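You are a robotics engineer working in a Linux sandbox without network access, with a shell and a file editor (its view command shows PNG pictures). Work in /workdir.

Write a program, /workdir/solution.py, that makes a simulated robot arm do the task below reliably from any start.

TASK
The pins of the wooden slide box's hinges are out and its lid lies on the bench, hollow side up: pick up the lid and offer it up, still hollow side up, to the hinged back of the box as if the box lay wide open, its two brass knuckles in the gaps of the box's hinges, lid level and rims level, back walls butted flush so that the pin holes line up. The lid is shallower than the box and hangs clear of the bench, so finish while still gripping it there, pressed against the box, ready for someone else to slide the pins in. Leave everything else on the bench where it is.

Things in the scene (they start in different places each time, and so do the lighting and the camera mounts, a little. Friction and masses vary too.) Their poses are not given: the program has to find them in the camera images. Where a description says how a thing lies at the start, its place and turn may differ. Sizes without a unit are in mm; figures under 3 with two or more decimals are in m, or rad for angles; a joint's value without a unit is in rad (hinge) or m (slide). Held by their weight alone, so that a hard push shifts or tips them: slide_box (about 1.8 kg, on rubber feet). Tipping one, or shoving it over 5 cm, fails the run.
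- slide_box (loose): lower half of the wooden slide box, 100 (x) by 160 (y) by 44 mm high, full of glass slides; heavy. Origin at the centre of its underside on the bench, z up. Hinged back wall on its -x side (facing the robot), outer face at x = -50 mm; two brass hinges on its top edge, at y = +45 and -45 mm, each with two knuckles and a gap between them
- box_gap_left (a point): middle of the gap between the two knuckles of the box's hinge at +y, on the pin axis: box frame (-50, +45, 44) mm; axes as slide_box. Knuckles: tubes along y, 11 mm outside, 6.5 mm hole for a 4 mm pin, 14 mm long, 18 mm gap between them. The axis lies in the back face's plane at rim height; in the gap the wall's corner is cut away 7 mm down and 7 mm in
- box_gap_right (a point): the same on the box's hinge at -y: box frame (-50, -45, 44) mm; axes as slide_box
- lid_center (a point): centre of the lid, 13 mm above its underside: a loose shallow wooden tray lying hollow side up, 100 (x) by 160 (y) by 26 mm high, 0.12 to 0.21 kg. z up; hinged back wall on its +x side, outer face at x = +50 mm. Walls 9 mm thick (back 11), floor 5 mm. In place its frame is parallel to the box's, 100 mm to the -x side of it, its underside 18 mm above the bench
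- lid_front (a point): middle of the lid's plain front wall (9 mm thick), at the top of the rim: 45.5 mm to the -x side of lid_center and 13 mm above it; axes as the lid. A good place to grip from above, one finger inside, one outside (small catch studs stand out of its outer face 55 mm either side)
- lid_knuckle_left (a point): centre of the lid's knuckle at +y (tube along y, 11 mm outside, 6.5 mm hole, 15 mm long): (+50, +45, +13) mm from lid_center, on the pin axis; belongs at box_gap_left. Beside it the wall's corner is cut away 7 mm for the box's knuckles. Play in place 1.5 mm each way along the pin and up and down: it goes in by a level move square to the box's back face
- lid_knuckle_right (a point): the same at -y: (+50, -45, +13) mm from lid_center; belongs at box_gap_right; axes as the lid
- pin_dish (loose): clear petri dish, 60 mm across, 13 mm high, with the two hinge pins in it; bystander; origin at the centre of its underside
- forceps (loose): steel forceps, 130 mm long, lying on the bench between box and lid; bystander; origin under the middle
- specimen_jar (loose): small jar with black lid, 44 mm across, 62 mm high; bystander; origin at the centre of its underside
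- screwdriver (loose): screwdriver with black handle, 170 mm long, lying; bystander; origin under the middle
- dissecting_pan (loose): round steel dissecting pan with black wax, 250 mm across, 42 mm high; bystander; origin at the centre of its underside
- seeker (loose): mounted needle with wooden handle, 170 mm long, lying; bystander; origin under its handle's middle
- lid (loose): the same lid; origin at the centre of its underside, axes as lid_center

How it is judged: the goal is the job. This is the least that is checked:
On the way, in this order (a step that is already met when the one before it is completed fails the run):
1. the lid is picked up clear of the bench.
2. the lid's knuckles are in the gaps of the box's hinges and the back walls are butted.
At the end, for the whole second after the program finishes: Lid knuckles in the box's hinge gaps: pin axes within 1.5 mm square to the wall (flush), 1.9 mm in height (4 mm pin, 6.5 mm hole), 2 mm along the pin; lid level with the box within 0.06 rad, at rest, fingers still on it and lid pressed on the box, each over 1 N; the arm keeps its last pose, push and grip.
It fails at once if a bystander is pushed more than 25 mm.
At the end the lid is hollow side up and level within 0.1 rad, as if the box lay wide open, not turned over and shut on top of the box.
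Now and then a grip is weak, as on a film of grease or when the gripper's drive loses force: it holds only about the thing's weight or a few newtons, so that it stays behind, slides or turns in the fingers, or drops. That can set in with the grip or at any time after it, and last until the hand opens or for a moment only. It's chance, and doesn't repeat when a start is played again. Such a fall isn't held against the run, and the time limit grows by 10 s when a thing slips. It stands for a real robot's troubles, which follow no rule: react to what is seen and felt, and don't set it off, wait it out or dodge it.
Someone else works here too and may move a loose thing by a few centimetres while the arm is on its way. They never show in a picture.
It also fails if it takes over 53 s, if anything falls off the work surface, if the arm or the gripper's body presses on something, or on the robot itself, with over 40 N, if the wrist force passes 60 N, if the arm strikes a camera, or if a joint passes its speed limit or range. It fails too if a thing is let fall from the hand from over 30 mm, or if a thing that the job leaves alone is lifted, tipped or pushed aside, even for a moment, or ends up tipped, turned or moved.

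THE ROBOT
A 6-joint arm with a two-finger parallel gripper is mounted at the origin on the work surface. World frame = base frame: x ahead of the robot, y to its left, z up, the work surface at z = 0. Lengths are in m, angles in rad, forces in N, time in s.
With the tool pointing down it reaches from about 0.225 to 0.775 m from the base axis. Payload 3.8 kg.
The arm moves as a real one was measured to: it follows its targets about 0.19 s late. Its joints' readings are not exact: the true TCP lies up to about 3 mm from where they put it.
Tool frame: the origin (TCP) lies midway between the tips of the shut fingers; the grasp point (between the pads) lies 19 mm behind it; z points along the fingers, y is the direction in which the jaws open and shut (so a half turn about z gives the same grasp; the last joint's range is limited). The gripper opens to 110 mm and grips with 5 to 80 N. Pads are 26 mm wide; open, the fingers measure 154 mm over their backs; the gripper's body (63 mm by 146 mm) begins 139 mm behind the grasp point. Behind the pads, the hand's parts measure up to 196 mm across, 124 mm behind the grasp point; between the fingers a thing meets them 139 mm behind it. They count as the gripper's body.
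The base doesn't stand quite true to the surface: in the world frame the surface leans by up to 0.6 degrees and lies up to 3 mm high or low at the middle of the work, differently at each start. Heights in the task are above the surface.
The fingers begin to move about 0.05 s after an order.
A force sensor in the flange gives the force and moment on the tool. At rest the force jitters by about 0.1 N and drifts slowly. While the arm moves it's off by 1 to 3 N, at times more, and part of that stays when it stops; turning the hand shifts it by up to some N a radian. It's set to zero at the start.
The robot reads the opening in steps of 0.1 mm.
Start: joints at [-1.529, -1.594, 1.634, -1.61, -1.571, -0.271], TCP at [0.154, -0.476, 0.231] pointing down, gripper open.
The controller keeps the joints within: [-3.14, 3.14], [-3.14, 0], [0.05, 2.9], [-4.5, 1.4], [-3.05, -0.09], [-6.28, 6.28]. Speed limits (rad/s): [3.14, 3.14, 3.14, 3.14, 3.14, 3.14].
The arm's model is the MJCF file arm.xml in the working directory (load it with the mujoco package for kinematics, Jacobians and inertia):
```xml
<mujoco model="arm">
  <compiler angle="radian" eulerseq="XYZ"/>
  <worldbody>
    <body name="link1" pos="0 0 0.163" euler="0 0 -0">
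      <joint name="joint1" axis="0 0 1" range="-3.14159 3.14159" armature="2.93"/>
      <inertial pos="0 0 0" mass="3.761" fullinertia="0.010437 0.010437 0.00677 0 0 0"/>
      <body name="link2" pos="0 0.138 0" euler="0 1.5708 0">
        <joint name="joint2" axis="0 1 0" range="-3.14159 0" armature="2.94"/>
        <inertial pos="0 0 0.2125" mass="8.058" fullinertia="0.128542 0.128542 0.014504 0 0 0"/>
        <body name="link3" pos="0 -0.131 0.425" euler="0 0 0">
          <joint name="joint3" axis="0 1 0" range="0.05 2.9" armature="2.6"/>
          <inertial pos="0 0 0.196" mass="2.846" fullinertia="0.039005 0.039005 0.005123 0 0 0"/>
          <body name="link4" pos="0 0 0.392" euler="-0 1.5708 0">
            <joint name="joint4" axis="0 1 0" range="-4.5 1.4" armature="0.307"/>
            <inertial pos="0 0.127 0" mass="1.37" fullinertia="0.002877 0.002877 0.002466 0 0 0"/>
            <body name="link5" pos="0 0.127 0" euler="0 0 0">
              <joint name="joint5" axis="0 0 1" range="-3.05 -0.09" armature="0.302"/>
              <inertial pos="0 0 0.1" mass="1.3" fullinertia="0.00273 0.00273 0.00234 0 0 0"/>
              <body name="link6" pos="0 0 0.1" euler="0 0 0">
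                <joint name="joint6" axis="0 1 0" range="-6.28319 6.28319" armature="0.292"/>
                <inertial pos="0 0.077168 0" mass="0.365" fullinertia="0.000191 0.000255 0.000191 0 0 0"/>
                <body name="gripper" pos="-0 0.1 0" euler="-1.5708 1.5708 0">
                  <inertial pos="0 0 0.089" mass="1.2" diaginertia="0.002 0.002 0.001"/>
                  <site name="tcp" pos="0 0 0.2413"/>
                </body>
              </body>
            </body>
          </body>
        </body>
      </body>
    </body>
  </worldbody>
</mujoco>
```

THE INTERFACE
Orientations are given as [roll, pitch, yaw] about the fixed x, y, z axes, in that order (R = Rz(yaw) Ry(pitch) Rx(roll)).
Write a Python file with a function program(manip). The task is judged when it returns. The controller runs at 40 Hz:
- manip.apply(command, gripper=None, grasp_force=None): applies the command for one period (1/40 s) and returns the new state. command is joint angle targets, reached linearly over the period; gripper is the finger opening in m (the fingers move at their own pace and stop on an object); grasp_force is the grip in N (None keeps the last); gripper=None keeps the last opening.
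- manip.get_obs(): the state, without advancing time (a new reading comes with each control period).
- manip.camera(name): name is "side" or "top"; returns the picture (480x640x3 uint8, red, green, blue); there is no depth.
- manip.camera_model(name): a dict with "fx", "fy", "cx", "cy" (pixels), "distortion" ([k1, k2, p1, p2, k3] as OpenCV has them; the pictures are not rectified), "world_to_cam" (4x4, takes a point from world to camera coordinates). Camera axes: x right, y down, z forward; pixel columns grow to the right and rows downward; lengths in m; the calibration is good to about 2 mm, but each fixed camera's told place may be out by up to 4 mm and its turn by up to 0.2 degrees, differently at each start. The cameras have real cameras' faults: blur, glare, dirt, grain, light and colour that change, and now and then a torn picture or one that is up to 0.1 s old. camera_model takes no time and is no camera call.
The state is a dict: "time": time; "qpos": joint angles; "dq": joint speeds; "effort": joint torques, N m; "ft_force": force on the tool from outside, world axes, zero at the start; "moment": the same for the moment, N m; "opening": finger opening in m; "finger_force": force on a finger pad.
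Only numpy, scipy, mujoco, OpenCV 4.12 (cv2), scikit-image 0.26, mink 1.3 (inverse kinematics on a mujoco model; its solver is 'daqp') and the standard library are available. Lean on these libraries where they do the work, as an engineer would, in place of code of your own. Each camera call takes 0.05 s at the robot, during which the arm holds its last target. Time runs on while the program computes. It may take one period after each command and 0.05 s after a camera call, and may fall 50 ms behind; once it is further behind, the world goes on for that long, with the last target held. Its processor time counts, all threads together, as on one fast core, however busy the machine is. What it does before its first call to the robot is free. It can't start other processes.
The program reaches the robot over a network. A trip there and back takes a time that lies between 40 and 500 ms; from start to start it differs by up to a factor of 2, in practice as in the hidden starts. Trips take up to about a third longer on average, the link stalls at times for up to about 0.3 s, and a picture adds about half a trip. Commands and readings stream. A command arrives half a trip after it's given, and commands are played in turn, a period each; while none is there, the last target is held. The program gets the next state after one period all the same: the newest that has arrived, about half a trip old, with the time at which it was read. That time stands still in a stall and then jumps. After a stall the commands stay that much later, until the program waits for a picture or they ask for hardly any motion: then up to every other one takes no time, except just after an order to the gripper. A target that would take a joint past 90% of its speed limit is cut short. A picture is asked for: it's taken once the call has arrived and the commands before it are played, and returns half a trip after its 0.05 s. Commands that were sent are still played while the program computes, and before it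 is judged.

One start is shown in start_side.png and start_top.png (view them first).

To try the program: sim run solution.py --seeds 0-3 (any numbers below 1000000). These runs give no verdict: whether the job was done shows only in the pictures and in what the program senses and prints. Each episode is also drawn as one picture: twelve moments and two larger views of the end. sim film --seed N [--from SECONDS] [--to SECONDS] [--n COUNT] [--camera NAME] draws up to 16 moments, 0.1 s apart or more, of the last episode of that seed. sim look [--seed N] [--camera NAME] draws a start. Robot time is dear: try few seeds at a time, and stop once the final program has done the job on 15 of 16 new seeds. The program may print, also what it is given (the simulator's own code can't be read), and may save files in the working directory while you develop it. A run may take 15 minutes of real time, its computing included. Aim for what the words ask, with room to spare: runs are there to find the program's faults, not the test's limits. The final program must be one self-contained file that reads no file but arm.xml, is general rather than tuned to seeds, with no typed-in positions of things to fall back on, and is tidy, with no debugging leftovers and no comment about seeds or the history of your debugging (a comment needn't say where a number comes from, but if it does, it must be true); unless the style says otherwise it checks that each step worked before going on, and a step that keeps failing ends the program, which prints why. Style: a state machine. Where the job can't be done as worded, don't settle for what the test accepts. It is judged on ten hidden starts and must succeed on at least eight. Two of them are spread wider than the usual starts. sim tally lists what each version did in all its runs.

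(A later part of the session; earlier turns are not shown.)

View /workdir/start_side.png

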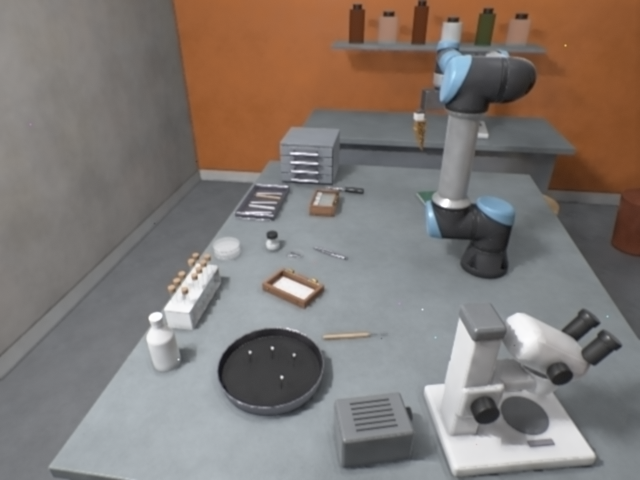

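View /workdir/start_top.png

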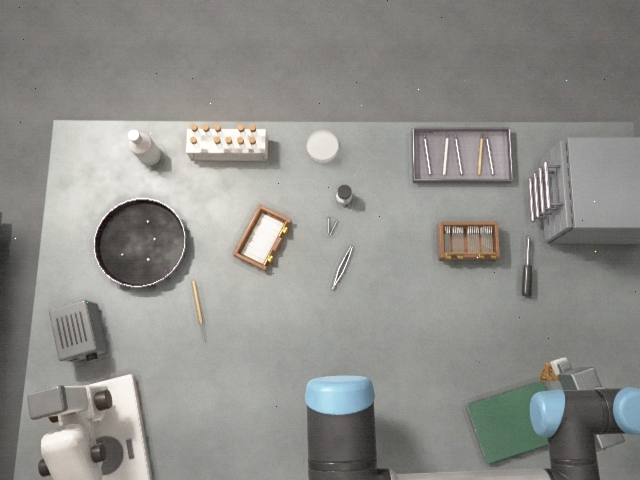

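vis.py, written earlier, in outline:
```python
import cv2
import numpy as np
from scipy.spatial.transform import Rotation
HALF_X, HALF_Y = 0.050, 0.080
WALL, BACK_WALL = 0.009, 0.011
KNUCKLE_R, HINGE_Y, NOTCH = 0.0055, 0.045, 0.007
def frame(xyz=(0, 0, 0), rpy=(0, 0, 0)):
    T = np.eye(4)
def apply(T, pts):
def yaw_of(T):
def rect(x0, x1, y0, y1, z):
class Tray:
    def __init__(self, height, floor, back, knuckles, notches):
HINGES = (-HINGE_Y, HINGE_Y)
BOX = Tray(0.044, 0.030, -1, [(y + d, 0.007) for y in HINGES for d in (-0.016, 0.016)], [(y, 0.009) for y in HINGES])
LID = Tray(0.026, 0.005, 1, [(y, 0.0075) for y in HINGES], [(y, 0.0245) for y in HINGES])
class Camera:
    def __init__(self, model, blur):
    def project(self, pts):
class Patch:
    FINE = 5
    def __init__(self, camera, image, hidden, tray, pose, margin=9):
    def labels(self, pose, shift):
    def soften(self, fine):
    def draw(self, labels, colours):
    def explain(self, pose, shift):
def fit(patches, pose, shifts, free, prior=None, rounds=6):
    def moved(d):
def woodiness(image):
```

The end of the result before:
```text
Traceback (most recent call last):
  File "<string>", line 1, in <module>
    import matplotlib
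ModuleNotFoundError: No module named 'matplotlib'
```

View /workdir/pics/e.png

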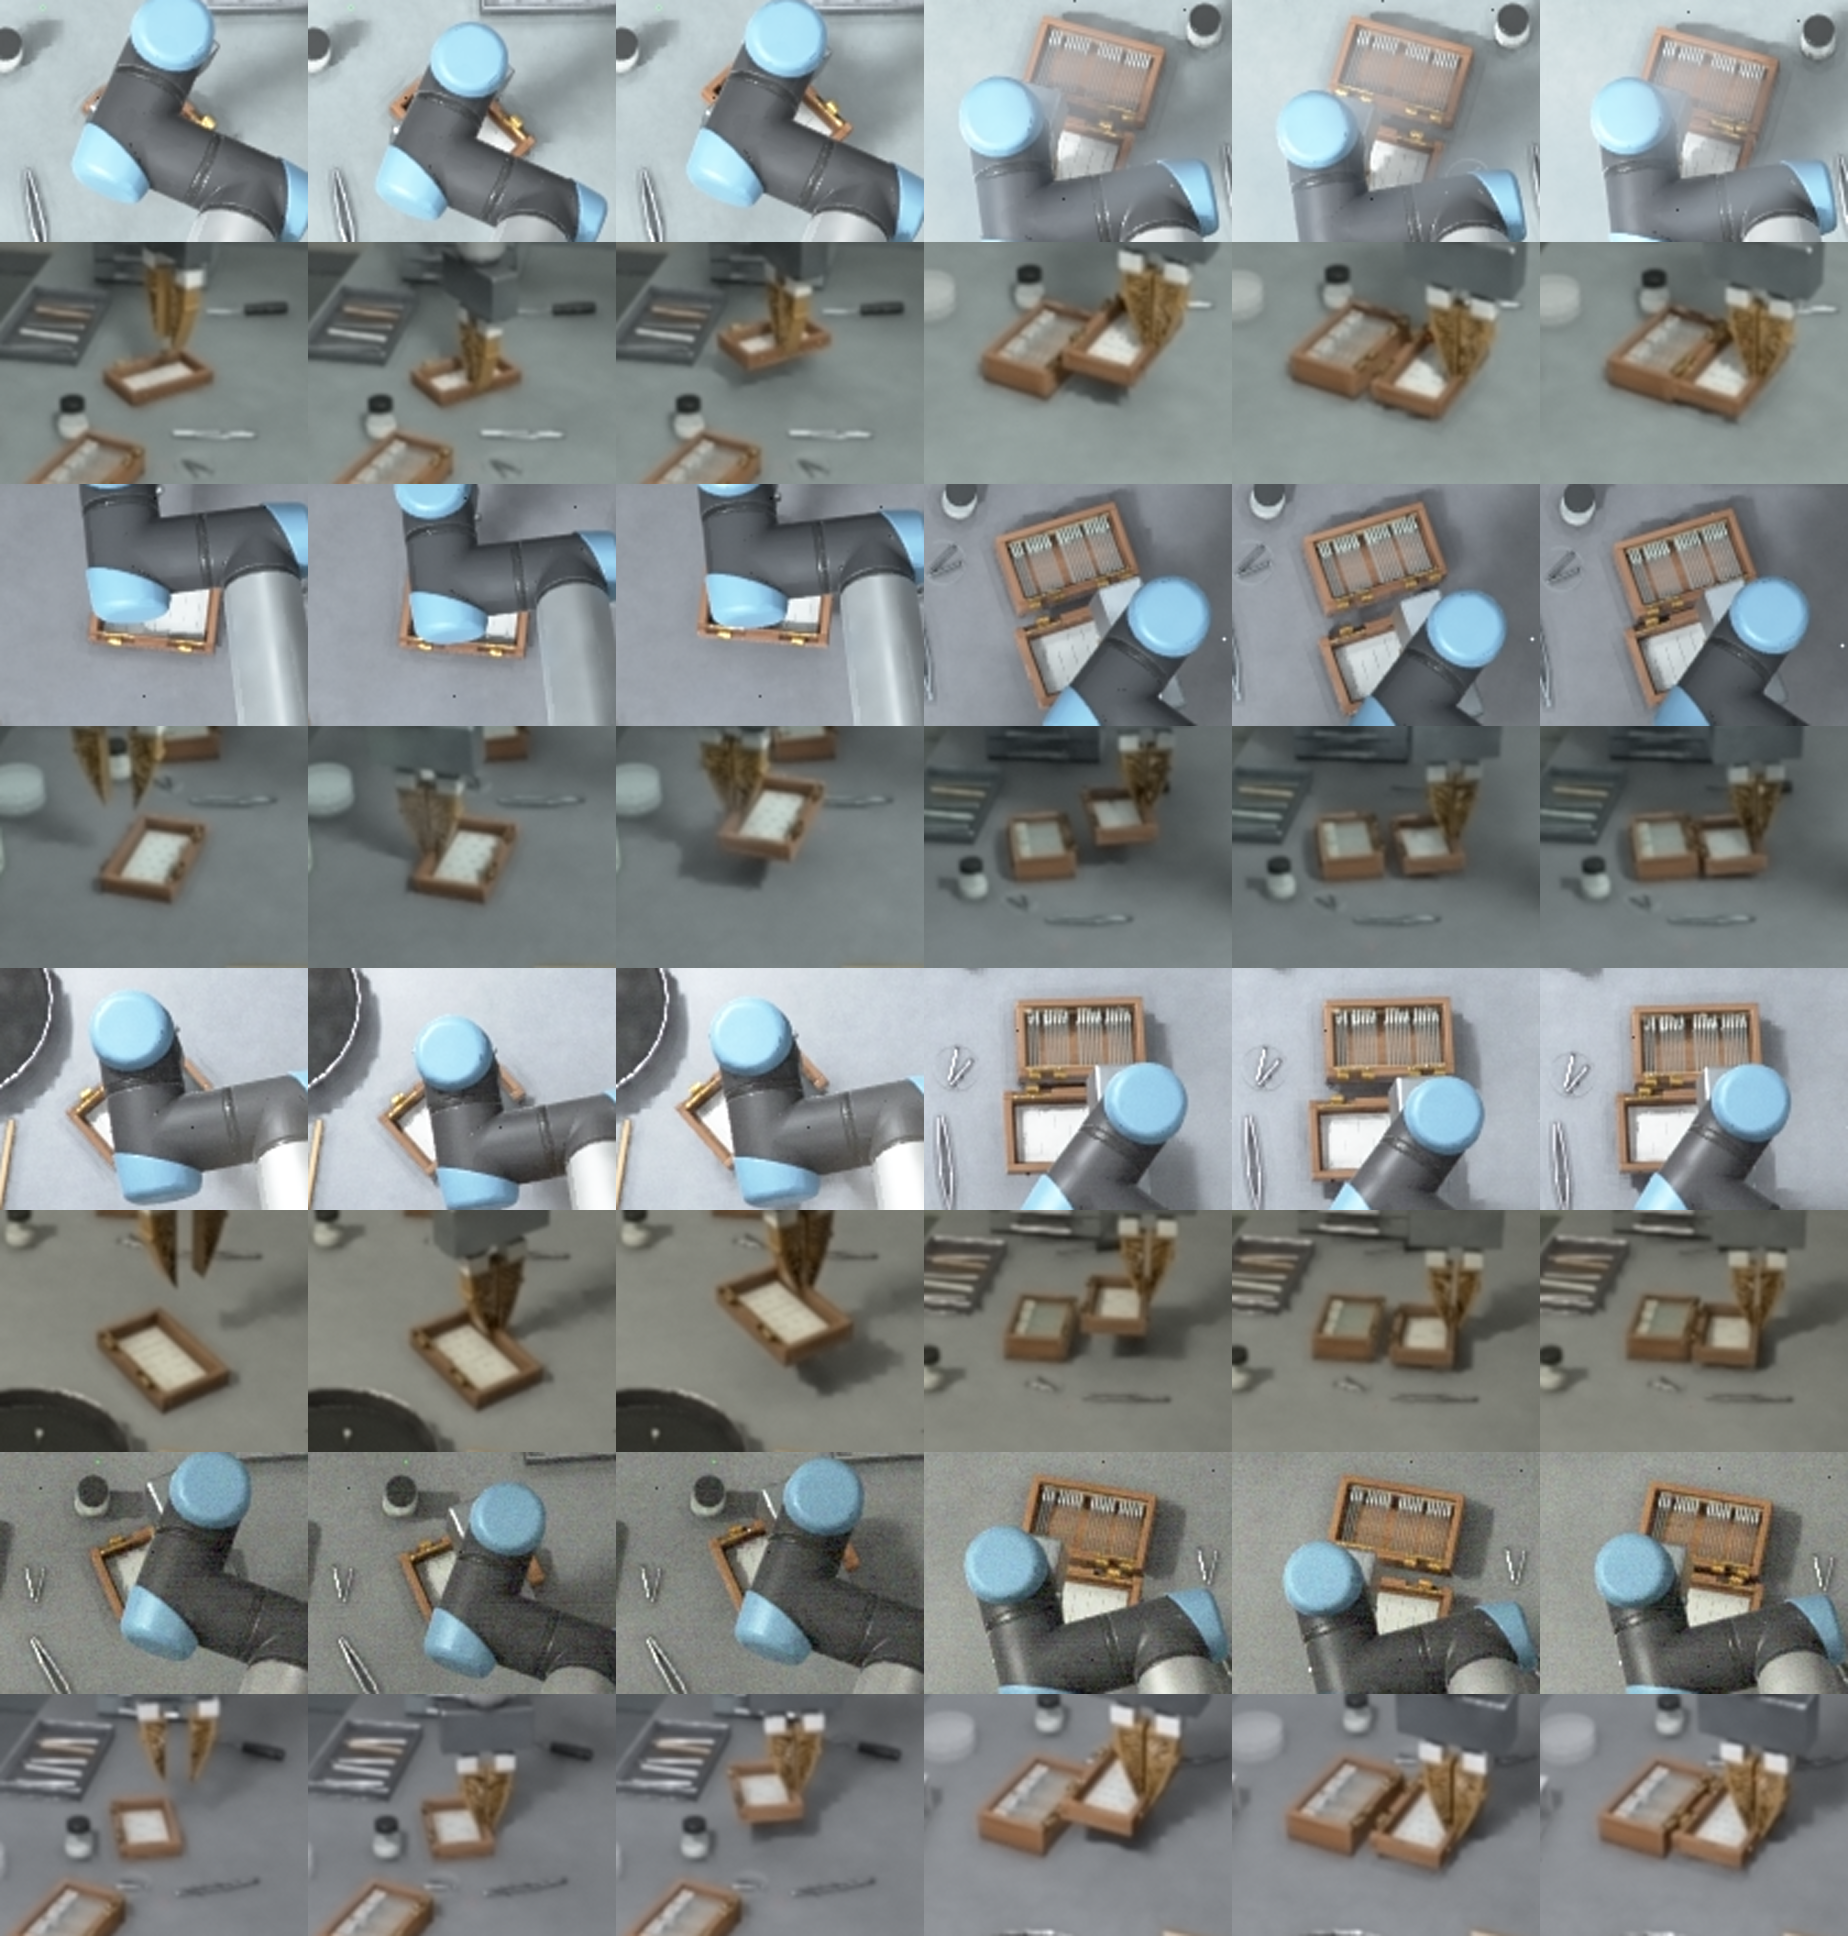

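```bash
cd /workdir; cat > f1.py <<'E'
import pickle,glob,sys
from vis import *
np.set_printoptions(precision=2,suppress=True,linewidth=200,floatmode='fixed',sign=' ')
for f in sys.argv[1:]:
    d=pickle.load(open(f,'rb')); Gi=np.linalg.inv(d['G']); Bi=np.linalg.inv(d['box']); L=d['log']
    print(f)
    for i,(tag,T,H,o) in enumerate(L):
        rest=sum(1 for l in L[i:] if l[0]==tag)
        st={'floor':3,'close':4,'in':3 if rest<60 else 20,'lift':6}.get(tag,16)
        if i%st: continue
        R=(H@Gi)[:3,:3]
        print(tag,'%.2f'%o['time'],(Bi@T@Gi)[:3,3]*1e3,(H-T)[:3,3]@R*1e3,'F',o['ft_force']@R,'M',o['moment']@R*10,'%.1f %.1f'%(o['opening']*1e3,o['finger_force']))
E
python f1.py data/e5485.pkl; python f1.py data/e5488.pkl | grep -E '^(in|floor|close)'
```

```text
data/e5485.pkl
go 0.94 [-330.71 -782.34  224.10] [ 0.01  0.00  0.00] F [ 0.18  0.24  0.08] M [-0.02 -0.03  0.09] 110.5 0.0
go 1.34 [-317.10 -768.11  219.08] [ 16.70   6.16   4.33] F [ 0.77 -0.05 -0.33] M [ 0.17 -0.67  0.00] 41.1 0.0
go 1.74 [-253.98 -702.31  196.61] [ 64.87  13.18  16.19] F [ 0.98 -0.53  0.18] M [ 0.21 -1.24  0.03] 40.1 0.0
go 2.14 [-144.81 -584.11  159.56] [ 99.45 -21.33  24.93] F [ 2.42 -3.98  0.20] M [-0.96 -1.40 -0.17] 40.1 0.0
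go 2.54 [ -32.80 -448.80  121.54] [ 70.92 -70.04  24.53] F [ 2.98 -7.15  0.09] M [-1.50 -0.75 -0.30] 40.1 0.0
go 2.94 [  36.47 -353.95   96.78] [ 16.80 -58.29  15.10] F [ 1.13 -5.42 -0.29] M [-1.20 -0.35 -0.55] 40.1 0.0
go 3.34 [  54.54 -327.42   90.03] [  0.00 -13.38   3.27] F [ 1.09 -8.20 -0.65] M [-1.86 -0.31 -0.82] 40.1 0.0
go 3.74 [  54.63 -327.29   90.00] [-0.03 -0.32  0.06] F [ 0.26 -8.83 -0.53] M [-2.82 -0.20 -0.62] 40.1 0.0
down 4.47 [  54.63 -327.29   74.19] [  0.08   0.03  14.68] F [ 0.18 -8.10 -0.02] M [-3.02 -0.50 -0.75] 40.1 0.0
down 4.88 [  54.63 -327.29   20.53] [  0.27   0.11  33.98] F [ 0.76 -8.71 -0.02] M [-2.76 -0.33 -0.76] 40.1 0.0
down 5.28 [  54.63 -327.29   10.00] [-0.04 -0.03  3.73] F [ 0.75 -8.68 -0.42] M [-2.76 -0.44 -0.82] 40.1 0.0
floor 5.70 [  54.63 -327.29    9.60] [-0.00 -0.00  0.44] F [ 0.25 -8.37 -0.03] M [-2.83 -0.26 -0.68] 40.1 0.0
floor 5.78 [  54.63 -327.29    9.00] [-0.01 -0.00  1.02] F [ 0.53 -8.28  0.25] M [-2.73 -0.37 -0.72] 40.1 0.0
floor 5.85 [  54.63 -327.29    8.40] [ 0.01  0.01  1.53] F [ 0.53 -8.28  0.01] M [-2.69 -0.41 -0.61] 40.1 0.0
floor 5.92 [  54.63 -327.29    7.80] [ 0.01  0.01  1.83] F [ 0.69 -8.12  0.27] M [-2.84 -0.36 -0.73] 40.1 0.0
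floor 5.99 [  54.63 -327.29    7.20] [ 0.01  0.00  2.03] F [ 0.40 -7.87  0.01] M [-2.73 -0.49 -0.71] 40.1 0.0
floor 6.08 [  54.63 -327.29    6.60] [ 0.01  0.00  2.05] F [ 0.26 -8.14  0.08] M [-2.72 -0.30 -0.73] 40.1 0.0
floor 6.14 [  54.63 -327.29    6.00] [ 0.00  0.00  2.14] F [ 0.23 -8.18 -0.05] M [-2.84 -0.24 -0.83] 40.1 0.0
floor 6.22 [  54.63 -327.29    5.40] [-0.00 -0.00  2.08] F [ 0.61 -8.46 -0.25] M [-2.81 -0.41 -0.68] 40.1 0.0
floor 6.30 [  54.63 -327.29    4.80] [ 0.00  0.00  2.09] F [ 0.40 -8.35 -0.12] M [-2.64 -0.46 -0.72] 40.1 0.0
floor 6.37 [  54.63 -327.29    4.20] [ 0.00  0.00  2.16] F [ 0.45 -8.14 -0.05] M [-2.59 -0.28 -0.72] 40.1 0.0
floor 6.45 [  54.63 -327.29    3.60] [ 0.00  0.00  2.10] F [ 0.29 -8.04  0.04] M [-2.74 -0.35 -0.63] 40.1 0.0
floor 6.53 [  54.63 -327.29    3.00] [-0.00 -0.00  2.09] F [ 0.43 -8.44 -0.03] M [-2.70 -0.40 -0.74] 40.1 0.0
floor 6.60 [  54.63 -327.29    2.40] [ 0.01  0.00  2.10] F [ 0.47 -8.33  0.19] M [-2.86 -0.27 -0.78] 40.1 0.0
floor 6.67 [  54.63 -327.29    1.80] [ 0.00  0.00  2.16] F [ 0.45 -8.03  0.10] M [-2.68 -0.21 -0.82] 40.1 0.0
floor 6.75 [  54.63 -327.29    1.20] [ 0.00  0.00  2.10] F [ 0.17 -7.93  0.34] M [-2.70 -0.28 -0.77] 40.1 0.0
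floor 6.83 [  54.63 -327.29    0.60] [ 0.00  0.00  2.10] F [ 0.21 -8.04  0.09] M [-2.74 -0.02 -0.76] 40.1 0.0
floor 6.90 [  54.63 -327.29   -0.00] [-0.00 -0.00  2.09] F [-0.07 -8.46  0.61] M [-2.72 -0.26 -0.72] 40.1 0.0
floor 6.97 [  54.63 -327.29   -0.60] [ 0.00  0.00  2.16] F [-0.06 -8.48  0.14] M [-2.87 -0.12 -0.77] 40.1 0.0
floor 7.05 [  54.63 -327.29   -1.20] [ 0.00  0.00  2.10] F [ 0.30 -8.50  0.16] M [-2.76 -0.09 -0.68] 40.1 0.0
floor 7.12 [  54.63 -327.29   -1.80] [ 0.00  0.00  2.10] F [-0.10 -8.45  0.35] M [-2.86 -0.22 -0.84] 40.1 0.0
floor 7.20 [  54.63 -327.29   -2.40] [ 0.00  0.00  2.10] F [-0.14 -8.02  0.06] M [-2.56 -0.17 -0.78] 40.1 0.0
floor 7.28 [  54.63 -327.29   -3.00] [-0.00 -0.00  2.09] F [ 0.23 -7.96 -0.23] M [-2.65 -0.25 -0.71] 40.1 0.0
floor 7.35 [  54.63 -327.29   -3.60] [ 0.05  0.02  2.15] F [-0.00 -8.08  2.38] M [-3.25  0.57 -0.72] 40.1 1.1
floor 7.42 [  54.63 -327.29   -3.60] [ 0.17  0.07  1.74] F [-1.17 -8.90  5.18] M [-4.67  3.40 -0.72] 39.9 2.7
floor 7.50 [  54.63 -327.29   -3.60] [ 0.27  0.11  1.37] F [-1.52 -9.09  8.83] M [-5.73  5.41 -0.82] 39.9 4.5
floor 7.57 [  54.63 -327.29   -3.60] [ 0.42  0.17  1.18] F [-2.07 -9.01 10.77] M [-6.26  6.51 -0.88] 39.9 5.4
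floor 7.65 [  54.63 -327.29   -3.60] [ 0.52  0.22  1.07] F [-2.26 -9.16 11.90] M [-6.42  7.05 -0.99] 39.9 6.0
floor 7.72 [  54.63 -327.29   -3.60] [ 0.57  0.24  1.03] F [-2.50 -9.21 12.22] M [-6.51  7.19 -0.93] 39.9 6.2
floor 7.79 [  54.63 -327.29   -3.60] [ 0.58  0.25  1.01] F [-2.50 -8.91 12.20] M [-6.79  7.31 -0.96] 39.9 6.2
floor 7.88 [  54.63 -327.29   -3.58] [ 0.60  0.25  0.98] F [-2.58 -8.89 12.23] M [-6.61  7.31 -0.92] 39.9 6.3
floor 7.95 [  54.63 -327.29   -2.73] [ 0.60  0.25  0.12] F [-2.49 -8.89 12.50] M [-6.61  7.39 -0.95] 39.9 6.3
floor 8.02 [  54.63 -327.29   -0.89] [ 0.59  0.26 -1.71] F [-2.38 -9.07 12.66] M [-6.69  7.27 -0.86] 39.9 6.3
floor 8.09 [  54.63 -327.29    0.40] [ 0.55  0.24 -2.88] F [-2.20 -8.63 11.09] M [-5.87  6.16 -0.92] 39.9 5.6
floor 8.18 [  54.63 -327.29    0.55] [ 0.40  0.17 -2.46] F [-0.65 -8.09  5.24] M [-3.75  1.82 -0.81] 39.9 2.7
floor 8.25 [  54.63 -327.29    0.55] [ 0.20  0.09 -1.66] F [ 0.94 -8.22  0.39] M [-2.48 -1.05 -0.64] 40.1 0.1
floor 8.32 [  54.63 -327.29    0.55] [ 0.05  0.02 -0.95] F [ 0.83 -8.68  0.32] M [-3.00 -0.26 -0.72] 40.1 0.0
floor 8.40 [  54.63 -327.29    0.55] [ 0.03  0.01 -0.46] F [ 0.50 -8.52  0.15] M [-2.85 -0.30 -0.70] 40.1 0.0
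close 8.47 [  54.63 -327.29    0.55] [ 0.03  0.01 -0.21] F [ 0.49 -8.43  0.22] M [-2.94 -0.37 -0.81] 40.1 0.0
close 8.57 [  54.63 -327.29    0.55] [ 0.01  0.00 -0.08] F [ 0.42 -8.17 -0.02] M [-2.80 -0.23 -0.77] 40.1 0.0
close 8.68 [  54.63 -327.29    0.55] [ 0.00  0.00 -0.02] F [ 0.44 -8.42 -0.15] M [-2.82 -0.41 -0.78] 17.1 0.0
close 8.78 [  54.63 -327.29    0.55] [-0.01  0.01 -0.02] F [ 0.81 -7.97 -0.37] M [-2.53 -0.67 -0.68] 6.5 60.0
close 8.88 [  54.63 -327.29    0.55] [-0.01  0.00 -0.02] F [ 0.74 -8.26 -0.54] M [-2.57 -0.58 -0.74] 6.5 60.0
close 8.97 [  54.63 -327.29    0.55] [-0.00  0.00 -0.01] F [ 0.59 -8.23 -0.32] M [-2.63 -0.52 -0.57] 6.5 60.0
close 9.07 [  54.63 -327.29    0.55] [-0.00  0.00 -0.01] F [ 0.68 -8.16 -0.51] M [-2.53 -0.78 -0.65] 6.5 60.0
close 9.18 [  54.63 -327.29    0.55] [-0.01  0.00 -0.01] F [ 0.64 -8.21 -0.22] M [-2.51 -0.53 -0.62] 6.5 60.0
close 9.28 [  54.63 -327.29    0.55] [-0.01  0.01 -0.01] F [ 0.51 -8.02 -0.22] M [-2.62 -0.67 -0.47] 6.5 60.0
close 9.38 [  54.63 -327.29    0.55] [-0.00  0.00 -0.01] F [ 0.68 -7.99 -0.33] M [-2.56 -0.62 -0.56] 6.5 60.0
close 9.45 [  54.63 -327.29    0.55] [-0.00  0.00 -0.01] F [ 0.65 -8.10 -0.49] M [-2.55 -0.76 -0.78] 6.5 60.0
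close 9.57 [  54.63 -327.29    0.55] [-0.00  0.00 -0.01] F [ 0.63 -8.09 -0.20] M [-2.52 -0.61 -0.65] 6.5 60.0
lift 10.03 [  54.63 -327.29    0.56] [-0.01  0.00 -0.02] F [ 0.65 -8.15 -0.64] M [-2.58 -0.75 -0.62] 6.5 60.0
lift 10.17 [  54.63 -327.29    3.38] [-0.01  0.00 -2.85] F [ 0.57 -8.26 -0.49] M [-2.35 -0.90 -0.41] 6.5 60.0
lift 10.32 [  54.63 -327.29   14.39] [ -0.21  -0.08 -12.99] F [ 0.61 -8.20 -2.19] M [-2.88  0.54 -0.64] 6.5 60.0
lift 10.47 [  54.63 -327.29   32.27] [ -0.27  -0.10 -24.87] F [ 0.48 -7.68 -2.71] M [-2.59  0.81 -0.72] 6.5 60.0
lift 10.62 [  54.63 -327.29   51.28] [ -0.16  -0.06 -30.63] F [ 1.18 -8.21 -2.30] M [-2.71  0.53 -0.75] 6.5 60.0
lift 10.78 [  54.63 -327.29   65.02] [ -0.01   0.01 -26.66] F [ 0.27 -9.36 -1.66] M [-2.86  0.65 -0.77] 6.5 60.0
lift 10.93 [  54.63 -327.29   70.28] [  0.07   0.05 -15.31] F [ 0.97 -8.64 -2.48] M [-2.78  0.65 -0.58] 6.5 60.0
lift 11.07 [  54.63 -327.29   70.55] [ 0.05  0.04 -5.04] F [ 0.14 -8.52 -2.38] M [-2.77  0.77 -0.73] 6.5 60.0
lift 11.22 [  54.63 -327.29   70.55] [-0.06 -0.01 -1.26] F [ 0.35 -8.45 -2.37] M [-2.83  0.62 -0.74] 6.5 60.0
lift 11.38 [  54.63 -327.29   70.55] [-0.13 -0.03 -0.41] F [ 0.29 -8.96 -2.73] M [-2.92  0.75 -0.75] 6.5 60.0
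lift 11.53 [  54.63 -327.29   70.55] [-0.16 -0.05 -0.25] F [ 0.19 -8.75 -2.69] M [-2.81  0.75 -0.69] 6.5 60.0
carry 11.95 [  54.63 -327.28   70.55] [-0.16 -0.05 -0.20] F [ 0.21 -8.62 -2.92] M [-2.83  0.73 -0.84] 6.5 60.0
carry 12.34 [  50.57 -319.90   70.54] [ 6.33 -3.36 -0.19] F [ 0.12 -8.46 -2.32] M [-3.02  0.34 -0.77] 6.5 60.0
carry 12.75 [  31.04 -284.46   70.48] [ 24.89 -13.66  -0.16] F [ 0.38 -9.30 -1.22] M [-3.11 -0.05 -0.85] 6.5 60.0
carry 13.15 [  -5.26 -219.08   70.37] [ 41.19 -26.59  -0.07] F [ 1.42 -8.54 -2.21] M [-3.08  0.07 -0.77] 6.5 60.0
carry 13.54 [ -50.49 -138.60   70.23] [ 46.20 -37.83  -0.03] F [-0.99 -8.11 -2.48] M [-2.98  0.75 -0.88] 6.5 60.0
carry 13.95 [-92.48 -64.92  70.11] [ 34.87 -37.28  -0.04] F [-2.52 -9.94 -1.26] M [-2.74  1.46 -0.94] 6.5 60.0
carry 14.35 [-120.13  -16.99   70.03] [ 18.80 -25.23  -0.11] F [-1.40 -8.68 -2.09] M [-2.54  1.44 -0.81] 6.5 60.0
carry 14.75 [-129.65   -0.60   70.00] [ 4.99 -7.86 -0.15] F [-2.04 -9.42 -1.99] M [-2.49  1.60 -0.97] 6.5 60.0
carry 15.15 [-130.00   -0.00   70.00] [ 0.03 -0.35 -0.17] F [-2.55 -9.53 -1.87] M [-3.12  1.39 -0.92] 6.5 60.0
lower 15.88 [-130.00   -0.00   65.94] [-0.14 -0.06  3.85] F [-1.87 -9.67 -1.76] M [-3.21  1.38 -0.90] 6.5 60.0
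lower 16.29 [-130.00    0.00   32.71] [-0.02  0.01 22.69] F [-1.76 -9.63 -1.30] M [-3.09  1.35 -0.78] 6.5 60.0
lower 16.69 [-130.00    0.00   18.55] [-0.18 -0.07  7.03] F [-2.98 -8.89 -2.01] M [-2.99  1.36 -0.89] 6.5 60.0
lower 17.08 [-130.00    0.00   18.55] [-0.18 -0.08 -0.01] F [-1.64 -9.32 -1.30] M [-3.16  1.24 -0.80] 6.5 60.0
in 17.94 [-129.85    0.00   18.55] [-0.32 -0.07 -0.18] F [-1.80 -9.49 -1.62] M [-3.11  1.21 -0.89] 6.5 60.0
in 18.44 [-126.85    0.00   18.55] [-1.72 -0.06 -0.17] F [-1.98 -9.52 -1.71] M [-3.15  1.24 -0.91] 6.5 60.0
in 18.94 [-123.85    0.00   18.55] [-1.73 -0.06 -0.17] F [-1.75 -9.45 -1.83] M [-3.21  1.16 -0.88] 6.5 60.0
in 19.44 [-120.85    0.00   18.55] [-1.74 -0.06 -0.17] F [-2.37 -9.07 -2.30] M [-3.09  1.44 -1.02] 6.5 60.0
in 19.93 [-117.85    0.00   18.55] [-1.79 -0.06 -0.17] F [-2.38 -8.81 -1.93] M [-3.07  1.31 -0.75] 6.5 60.0
in 20.44 [-114.85    0.00   18.55] [-1.73 -0.06 -0.17] F [-1.99 -8.84 -1.84] M [-3.05  1.27 -0.97] 6.5 60.0
in 20.94 [-111.85    0.00   18.55] [-1.75 -0.09 -0.18] F [-2.38 -9.66 -2.10] M [-3.98  1.57 -1.04] 6.5 60.0
in 21.44 [-108.85    0.00   18.55] [-1.75 -0.14 -0.20] F [-2.72 -9.28 -1.50] M [-4.82  1.68 -1.37] 6.5 60.0
in 21.77 [-106.90    0.00   18.55] [-1.75 -0.14 -0.20] F [-2.30 -8.76 -1.90] M [-4.62  1.83 -1.34] 6.5 60.0
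in 21.84 [-106.45    0.00   18.55] [-1.75 -0.14 -0.20] F [-2.18 -8.99 -1.87] M [-4.61  1.67 -1.56] 6.5 60.0
in 21.92 [-106.00    0.00   18.55] [-1.75 -0.14 -0.20] F [-2.48 -9.27 -1.44] M [-4.74  1.64 -1.41] 6.5 60.0
in 21.99 [-105.55    0.00   18.55] [-1.75 -0.14 -0.21] F [-2.52 -9.40 -1.72] M [-4.72  2.10 -1.34] 6.5 60.0
in 22.06 [-105.10    0.00   18.55] [-1.82 -0.12 -0.20] F [-3.13 -9.12 -1.30] M [-4.32  3.22 -1.43] 6.5 60.0
in 22.14 [-104.65    0.00   18.55] [-1.80 -0.10 -0.19] F [-3.37 -9.16 -0.95] M [-4.50  4.25 -1.42] 6.5 60.0
in 22.15 [-104.50    0.00   18.55] [-1.91 -0.10 -0.19] F [-3.81 -9.24 -1.09] M [-4.67  4.28 -1.43] 6.5 60.0
in 22.15 [-104.50    0.00   18.55] [-1.91 -0.10 -0.19] F [-3.81 -9.24 -1.09] M [-4.67  4.28 -1.43] 6.5 60.0
in 22.36 [-104.50    0.00   18.55] [-0.71 -0.08 -0.11] F [-4.04 -9.20  0.15] M [-5.11  4.36 -1.43] 6.5 60.0
in 22.44 [-104.50    0.00   18.55] [-0.47 -0.07 -0.09] F [-3.80 -9.26  0.11] M [-5.10  4.02 -1.36] 6.5 60.0
in 22.52 [-104.50    0.00   18.55] [-0.32 -0.07 -0.07] F [-3.90 -9.12  0.34] M [-4.95  3.90 -1.49] 6.5 60.0
in 22.59 [-104.50    0.00   18.55] [-0.22 -0.07 -0.06] F [-3.66 -9.44  0.52] M [-5.13  3.58 -1.42] 6.5 60.0
in 22.67 [-104.50    0.00   18.55] [-0.17 -0.07 -0.05] F [-3.88 -9.76  0.28] M [-5.18  3.72 -1.56] 6.5 60.0
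in 22.74 [-104.50    0.00   18.55] [-0.15 -0.07 -0.06] F [-3.63 -9.60  0.37] M [-5.17  3.72 -1.36] 6.5 60.0
in 22.82 [-104.50    0.00   18.55] [-0.14 -0.07 -0.06] F [-3.65 -9.22 -0.06] M [-5.10  3.71 -1.44] 6.5 60.0
in 22.89 [-104.50    0.00   18.55] [-0.13 -0.07 -0.05] F [-3.57 -9.35  0.33] M [-4.98  3.76 -1.53] 6.5 60.0
in 22.97 [-104.50    0.00   18.55] [-0.13 -0.07 -0.05] F [-3.74 -9.70  0.15] M [-5.10  3.83 -1.37] 6.5 60.0
in 23.04 [-104.50    0.00   18.55] [-0.13 -0.07 -0.05] F [-3.54 -9.29  0.24] M [-5.06  3.80 -1.47] 6.5 60.0
in 23.12 [-104.50    0.00   18.55] [-0.13 -0.07 -0.05] F [-3.59 -9.43  0.19] M [-5.06  3.81 -1.48] 6.5 60.0
floor 5.73 [  74.15  351.56    9.60] [ 0.00  0.00  0.44] F [ 1.34  0.65  0.58] M [-0.01  0.42  0.16] 40.1 0.0
floor 5.81 [  74.15  351.56    9.00] [ 0.00  0.00  1.01] F [ 1.47  0.75  0.52] M [-0.06  0.07  0.09] 40.1 0.0
floor 5.88 [  74.15  351.56    8.40] [-0.01 -0.01  1.53] F [ 1.48  0.62  0.54] M [-0.11  0.13  0.16] 40.1 0.0
floor 5.96 [  74.15  351.56    7.80] [-0.02 -0.00  1.84] F [ 1.57  0.60  0.51] M [ 0.07  0.21  0.27] 40.1 0.0
floor 6.03 [  74.15  351.56    7.20] [-0.01  0.00  1.98] F [ 1.56  0.97  0.80] M [ 0.00  0.11  0.23] 40.1 0.0
floor 6.11 [  74.15  351.56    6.60] [-0.01  0.00  2.04] F [ 1.54  0.37  0.50] M [ 0.07  0.28  0.15] 40.1 0.0
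floor 6.17 [  74.15  351.56    6.00] [-0.00 -0.00  2.14] F [ 1.72  0.63  0.39] M [ 0.03  0.28  0.15] 40.1 0.0
floor 6.26 [  74.15  351.56    5.40] [-0.00  0.00  2.08] F [ 1.78  0.28  0.39] M [-0.05  0.31  0.32] 40.1 0.0
floor 6.33 [  74.15  351.56    4.80] [-0.01  0.00  2.09] F [ 2.01  0.22  0.06] M [ 0.09  0.25  0.27] 40.1 0.0
floor 6.41 [  74.15  351.56    4.20] [-0.00  0.00  2.09] F [ 1.84  0.50  0.53] M [ 0.07  0.29  0.22] 40.1 0.0
floor 6.48 [  74.15  351.56    3.60] [-0.00 -0.00  2.09] F [ 1.33  0.51  0.02] M [ 0.08  0.24  0.23] 40.1 0.0
floor 6.55 [  74.15  351.56    3.00] [-0.00  0.00  2.17] F [ 1.21  0.14  0.34] M [ 0.08  0.02  0.22] 40.1 0.0
floor 6.63 [  74.15  351.56    2.40] [-0.00  0.00  2.09] F [ 0.97  0.32  0.30] M [-0.00  0.32  0.17] 40.1 0.0
floor 6.70 [  74.15  351.56    1.80] [-0.00 -0.00  2.16] F [ 1.41  0.74  0.50] M [ 0.04  0.33  0.28] 40.1 0.0
floor 6.78 [  74.15  351.56    1.20] [ 0.01 -0.00  2.09] F [ 1.29  0.40  0.29] M [ 0.01  0.24  0.34] 40.1 0.0
floor 6.86 [  74.15  351.56    0.60] [ 0.00 -0.01  2.09] F [ 1.00 -0.19  0.26] M [-0.05  0.27  0.15] 40.1 0.0
floor 6.93 [ 74.15 351.56  -0.00] [-0.00  0.00  2.10] F [ 1.21  0.12  0.17] M [ 0.11  0.27  0.22] 40.1 0.0
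floor 7.01 [ 74.15 351.56  -0.60] [ 0.00  0.00  2.09] F [ 0.77  0.46  0.43] M [ 0.16  0.30  0.02] 40.1 0.0
floor 7.08 [ 74.15 351.56  -1.20] [-0.00  0.00  2.09] F [ 0.82  0.54  0.59] M [ 0.10  0.13  0.15] 40.1 0.0
floor 7.16 [ 74.15 351.56  -1.80] [-0.00  0.00  2.10] F [ 1.13  0.31  0.07] M [ 0.07  0.27  0.12] 40.1 0.0
floor 7.23 [ 74.15 351.56  -2.40] [-0.00  0.00  2.10] F [ 0.98  0.83  0.21] M [ 0.20  0.22  0.06] 40.1 0.0
floor 7.31 [ 74.15 351.56  -3.00] [-0.00  0.00  2.09] F [ 1.30  0.65  0.64] M [ 0.06  0.17  0.31] 40.1 0.0
floor 7.38 [ 74.15 351.56  -3.60] [-0.01  0.00  2.10] F [ 1.31  0.84  0.60] M [ 0.05  0.17  0.26] 40.1 0.0
floor 7.46 [ 74.15 351.56  -4.20] [ 0.00  0.00  2.09] F [ 1.28  0.82  0.70] M [ 0.08  0.29  0.16] 40.1 0.0
floor 7.53 [ 74.15 351.56  -4.80] [-0.00  0.00  2.10] F [ 1.56  0.67  0.15] M [ 0.10  0.29  0.35] 40.1 0.0
floor 7.61 [ 74.15 351.56  -5.40] [-0.00  0.00  2.10] F [ 1.48  0.46  0.28] M [ 0.06  0.21  0.24] 40.1 0.0
floor 7.68 [ 74.15 351.56  -6.00] [-0.01  0.00  2.10] F [ 1.12  0.99  1.37] M [ 0.08 -0.30  0.21] 40.1 0.4
floor 7.75 [ 74.15 351.56  -6.40] [-0.09 -0.02  2.11] F [ 1.70  1.20  4.38] M [ 0.75 -2.89  0.08] 40.1 1.8
floor 7.83 [ 74.15 351.56  -6.40] [-0.20 -0.05  1.71] F [ 2.98  1.11  7.90] M [ 1.76 -7.39  0.30] 40.1 3.6
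floor 7.90 [ 74.15 351.56  -6.40] [-0.26 -0.08  1.43] F [  3.74   1.54  10.64] M [  2.93 -11.36   0.35] 40.1 5.1
floor 7.98 [ 74.15 351.56  -6.40] [-0.33 -0.10  1.25] F [  4.44   2.07  12.90] M [  3.76 -14.62   0.33] 40.1 6.1
floor 8.06 [ 74.15 351.56  -6.40] [-0.44 -0.13  1.21] F [  4.29   1.59  13.50] M [  3.38 -13.38   0.42] 40.1 6.3
floor 8.13 [ 74.15 351.56  -6.40] [-0.47 -0.14  1.18] F [  4.15   1.67  13.61] M [  3.38 -13.62   0.37] 40.1 6.5
floor 8.21 [ 74.15 351.56  -6.40] [-0.48 -0.15  1.18] F [  4.27   1.72  13.66] M [  3.46 -13.64   0.37] 40.1 6.6
floor 8.28 [ 74.15 351.56  -6.25] [-0.49 -0.14  1.03] F [  4.21   1.67  13.81] M [  3.41 -13.71   0.47] 40.1 6.6
floor 8.36 [ 74.15 351.56  -4.95] [-0.48 -0.14 -0.29] F [  3.97   1.89  13.84] M [  3.53 -13.84   0.38] 40.1 6.6
floor 8.43 [ 74.15 351.56  -3.09] [-0.48 -0.14 -2.12] F [  4.02   1.51  13.47] M [  3.38 -13.43   0.32] 40.1 6.5
floor 8.51 [ 74.15 351.56  -2.23] [-0.39 -0.12 -2.73] F [  3.31   1.59  10.57] M [  2.53 -10.37   0.41] 40.1 4.9
floor 8.57 [ 74.15 351.56  -2.21] [-0.29 -0.09 -2.20] F [ 1.97  1.12  4.86] M [ 1.07 -4.18  0.24] 40.1 2.3
floor 8.66 [ 74.15 351.56  -2.21] [-0.11 -0.03 -1.37] F [ 1.39  0.63  0.17] M [ 0.06  0.13  0.18] 40.1 0.0
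floor 8.73 [ 74.15 351.56  -2.21] [-0.04 -0.02 -0.74] F [ 0.94  0.62  0.04] M [ 0.00  0.14  0.15] 40.1 0.0
floor 8.81 [ 74.15 351.56  -2.21] [-0.03 -0.01 -0.34] F [ 1.07  0.28  0.26] M [ 0.14  0.10  0.06] 40.1 0.0
close 8.91 [ 74.15 351.56  -2.21] [-0.03 -0.01 -0.11] F [ 1.39  0.61  0.06] M [ 0.01  0.18  0.21] 40.1 0.0
close 9.01 [ 74.15 351.56  -2.21] [-0.00 -0.00 -0.04] F [ 1.39  0.54  0.15] M [ 0.16  0.24  0.25] 33.2 0.0
close 9.11 [ 74.15 351.56  -2.21] [ 0.02 -0.01 -0.02] F [-0.11 -0.26  0.94] M [-3.71  2.88 -0.37] 6.5 60.9
close 9.21 [ 74.15 351.56  -2.21] [ 0.01 -0.02 -0.00] F [ 1.30  0.71  0.33] M [-0.31 -0.13 -0.05] 6.5 60.0
close 9.31 [ 74.15 351.56  -2.21] [ 0.01 -0.02  0.00] F [ 1.16  0.54  0.30] M [-0.33 -0.04 -0.03] 6.5 60.0
close 9.41 [ 74.15 351.56  -2.21] [ 0.01 -0.02 -0.01] F [ 1.10  0.51  0.60] M [-0.40 -0.11 -0.02] 6.5 60.0
close 9.51 [ 74.15 351.56  -2.21] [ 0.01 -0.02 -0.01] F [ 1.19  0.64  0.29] M [-0.39 -0.14 -0.07] 6.5 60.0
close 9.61 [ 74.15 351.56  -2.21] [ 0.01 -0.02 -0.01] F [ 1.16  0.56  0.37] M [-0.46 -0.18  0.22] 6.5 60.0
close 9.71 [ 74.15 351.56  -2.21] [ 0.01 -0.02 -0.01] F [ 1.15  0.56  0.29] M [-0.39 -0.08 -0.12] 6.5 60.0
close 9.81 [ 74.15 351.56  -2.21] [ 0.01 -0.02  0.00] F [ 1.11  0.63  0.32] M [-0.38  0.04  0.03] 6.5 60.0
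close 9.91 [ 74.15 351.56  -2.21] [ 0.01 -0.01  0.00] F [ 1.12  0.71  0.39] M [-0.46  0.01  0.15] 6.5 60.0
close 10.01 [ 74.15 351.56  -2.21] [ 0.01 -0.02  0.00] F [ 1.15  0.61  0.26] M [-0.48 -0.13 -0.04] 6.5 60.0
in 18.45 [-128.95    0.00   15.79] [-1.12  0.14 -0.16] F [-2.28  6.86 -1.52] M [-0.19  1.14 -0.59] 6.5 60.0
in 18.95 [-125.95    0.00   15.79] [-1.69  0.12 -0.16] F [-1.95  5.99 -1.92] M [-0.22  1.08 -0.56] 6.5 60.0
in 19.45 [-122.95    0.00   15.79] [-1.69  0.12 -0.15] F [-2.22  5.53 -1.77] M [-0.10  1.05 -0.62] 6.5 60.0
in 19.95 [-119.95    0.00   15.79] [-1.69  0.12 -0.16] F [-2.59  6.01 -1.96] M [-0.08  1.13 -0.70] 6.5 60.0
in 20.45 [-116.95    0.00   15.79] [-1.69  0.12 -0.15] F [-2.18  6.29 -2.58] M [-0.02  0.97 -0.63] 6.5 60.0
in 20.95 [-113.95    0.00   15.79] [-1.69  0.11 -0.16] F [-2.75  5.77 -2.01] M [-0.18  0.88 -0.62] 6.5 60.0
in 21.40 [-111.25    0.00   15.79] [-1.70  0.12 -0.17] F [-2.46  6.15 -1.82] M [-0.02  1.08 -0.56] 6.5 60.0
in 21.47 [-110.80    0.00   15.79] [-1.75  0.12 -0.16] F [-2.55  6.17 -1.78] M [ 0.04  1.01 -0.63] 6.5 60.0
in 21.55 [-110.35    0.00   15.79] [-1.69  0.12 -0.16] F [-2.30  6.61 -1.51] M [-0.04  0.92 -0.57] 6.5 60.0
in 21.62 [-109.90    0.00   15.79] [-1.69  0.12 -0.16] F [-2.51  6.04 -1.90] M [ 0.01  1.11 -0.55] 6.5 60.0
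in 21.70 [-109.45    0.00   15.79] [-1.70  0.11 -0.16] F [-2.53  6.17 -1.48] M [-0.02  1.03 -0.64] 6.5 60.0
in 21.77 [-109.00    0.00   15.79] [-1.76  0.12 -0.18] F [-3.46  6.32 -1.81] M [ 0.39  5.08 -0.95] 6.5 60.0
in 21.85 [-108.70    0.00   15.79] [-1.83  0.17 -0.27] F [-5.32  6.75 -1.54] M [ 1.13 10.93 -1.25] 6.5 60.0
in 21.93 [-108.70    0.00   15.79] [-1.62  0.21 -0.37] F [-7.52  6.83 -1.97] M [ 1.86 16.91 -1.83] 6.5 60.0
in 22.00 [-108.70    0.00   15.79] [-1.44  0.26 -0.48] F [-9.04  7.03 -1.99] M [ 2.49 21.95 -2.27] 6.5 60.0
in 22.07 [-108.70    0.00   15.79] [-1.28  0.27 -0.54] F [-8.63  6.82 -2.16] M [ 1.72 21.71 -2.33] 6.5 60.0
in 22.14 [-108.70    0.00   15.79] [-1.12  0.25 -0.53] F [-8.78  6.91 -2.38] M [ 1.54 22.36 -2.36] 6.5 60.0
in 22.23 [-108.70    0.00   15.79] [-1.06  0.23 -0.53] F [-8.94  6.53 -2.07] M [ 1.51 22.69 -2.08] 6.5 60.0
in 22.30 [-108.70    0.00   15.79] [-1.04  0.23 -0.53] F [-9.07  6.75 -2.04] M [ 1.31 22.84 -2.08] 6.5 60.0
in 22.37 [-108.70    0.00   15.79] [-1.03  0.22 -0.53] F [-9.08  6.78 -2.07] M [ 1.16 22.72 -2.19] 6.5 60.0
in 22.45 [-108.70    0.00   15.79] [-1.02  0.22 -0.53] F [-9.11  6.62 -2.28] M [ 1.26 22.83 -2.19] 6.5 60.0
in 22.52 [-108.70    0.00   15.79] [-1.01  0.22 -0.52] F [-9.33  6.51 -2.09] M [ 1.29 22.83 -2.18] 6.5 60.0
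in 22.60 [-108.70    0.00   15.79] [-1.02  0.22 -0.53] F [-9.19  6.81 -2.03] M [ 1.33 22.83 -2.05] 6.5 60.0
in 22.67 [-108.70    0.00   15.79] [-1.02  0.22 -0.53] F [-9.07  6.61 -2.23] M [ 1.26 22.89 -2.18] 6.5 60.0
in 22.74 [-108.70    0.00   15.79] [-1.02  0.22 -0.53] F [-9.21  6.49 -2.16] M [ 1.38 22.89 -2.17] 6.5 60.0
in 22.82 [-108.70    0.00   15.79] [-1.02  0.22 -0.53] F [-9.09  6.63 -2.19] M [ 1.35 22.88 -2.38] 6.5 60.0
```

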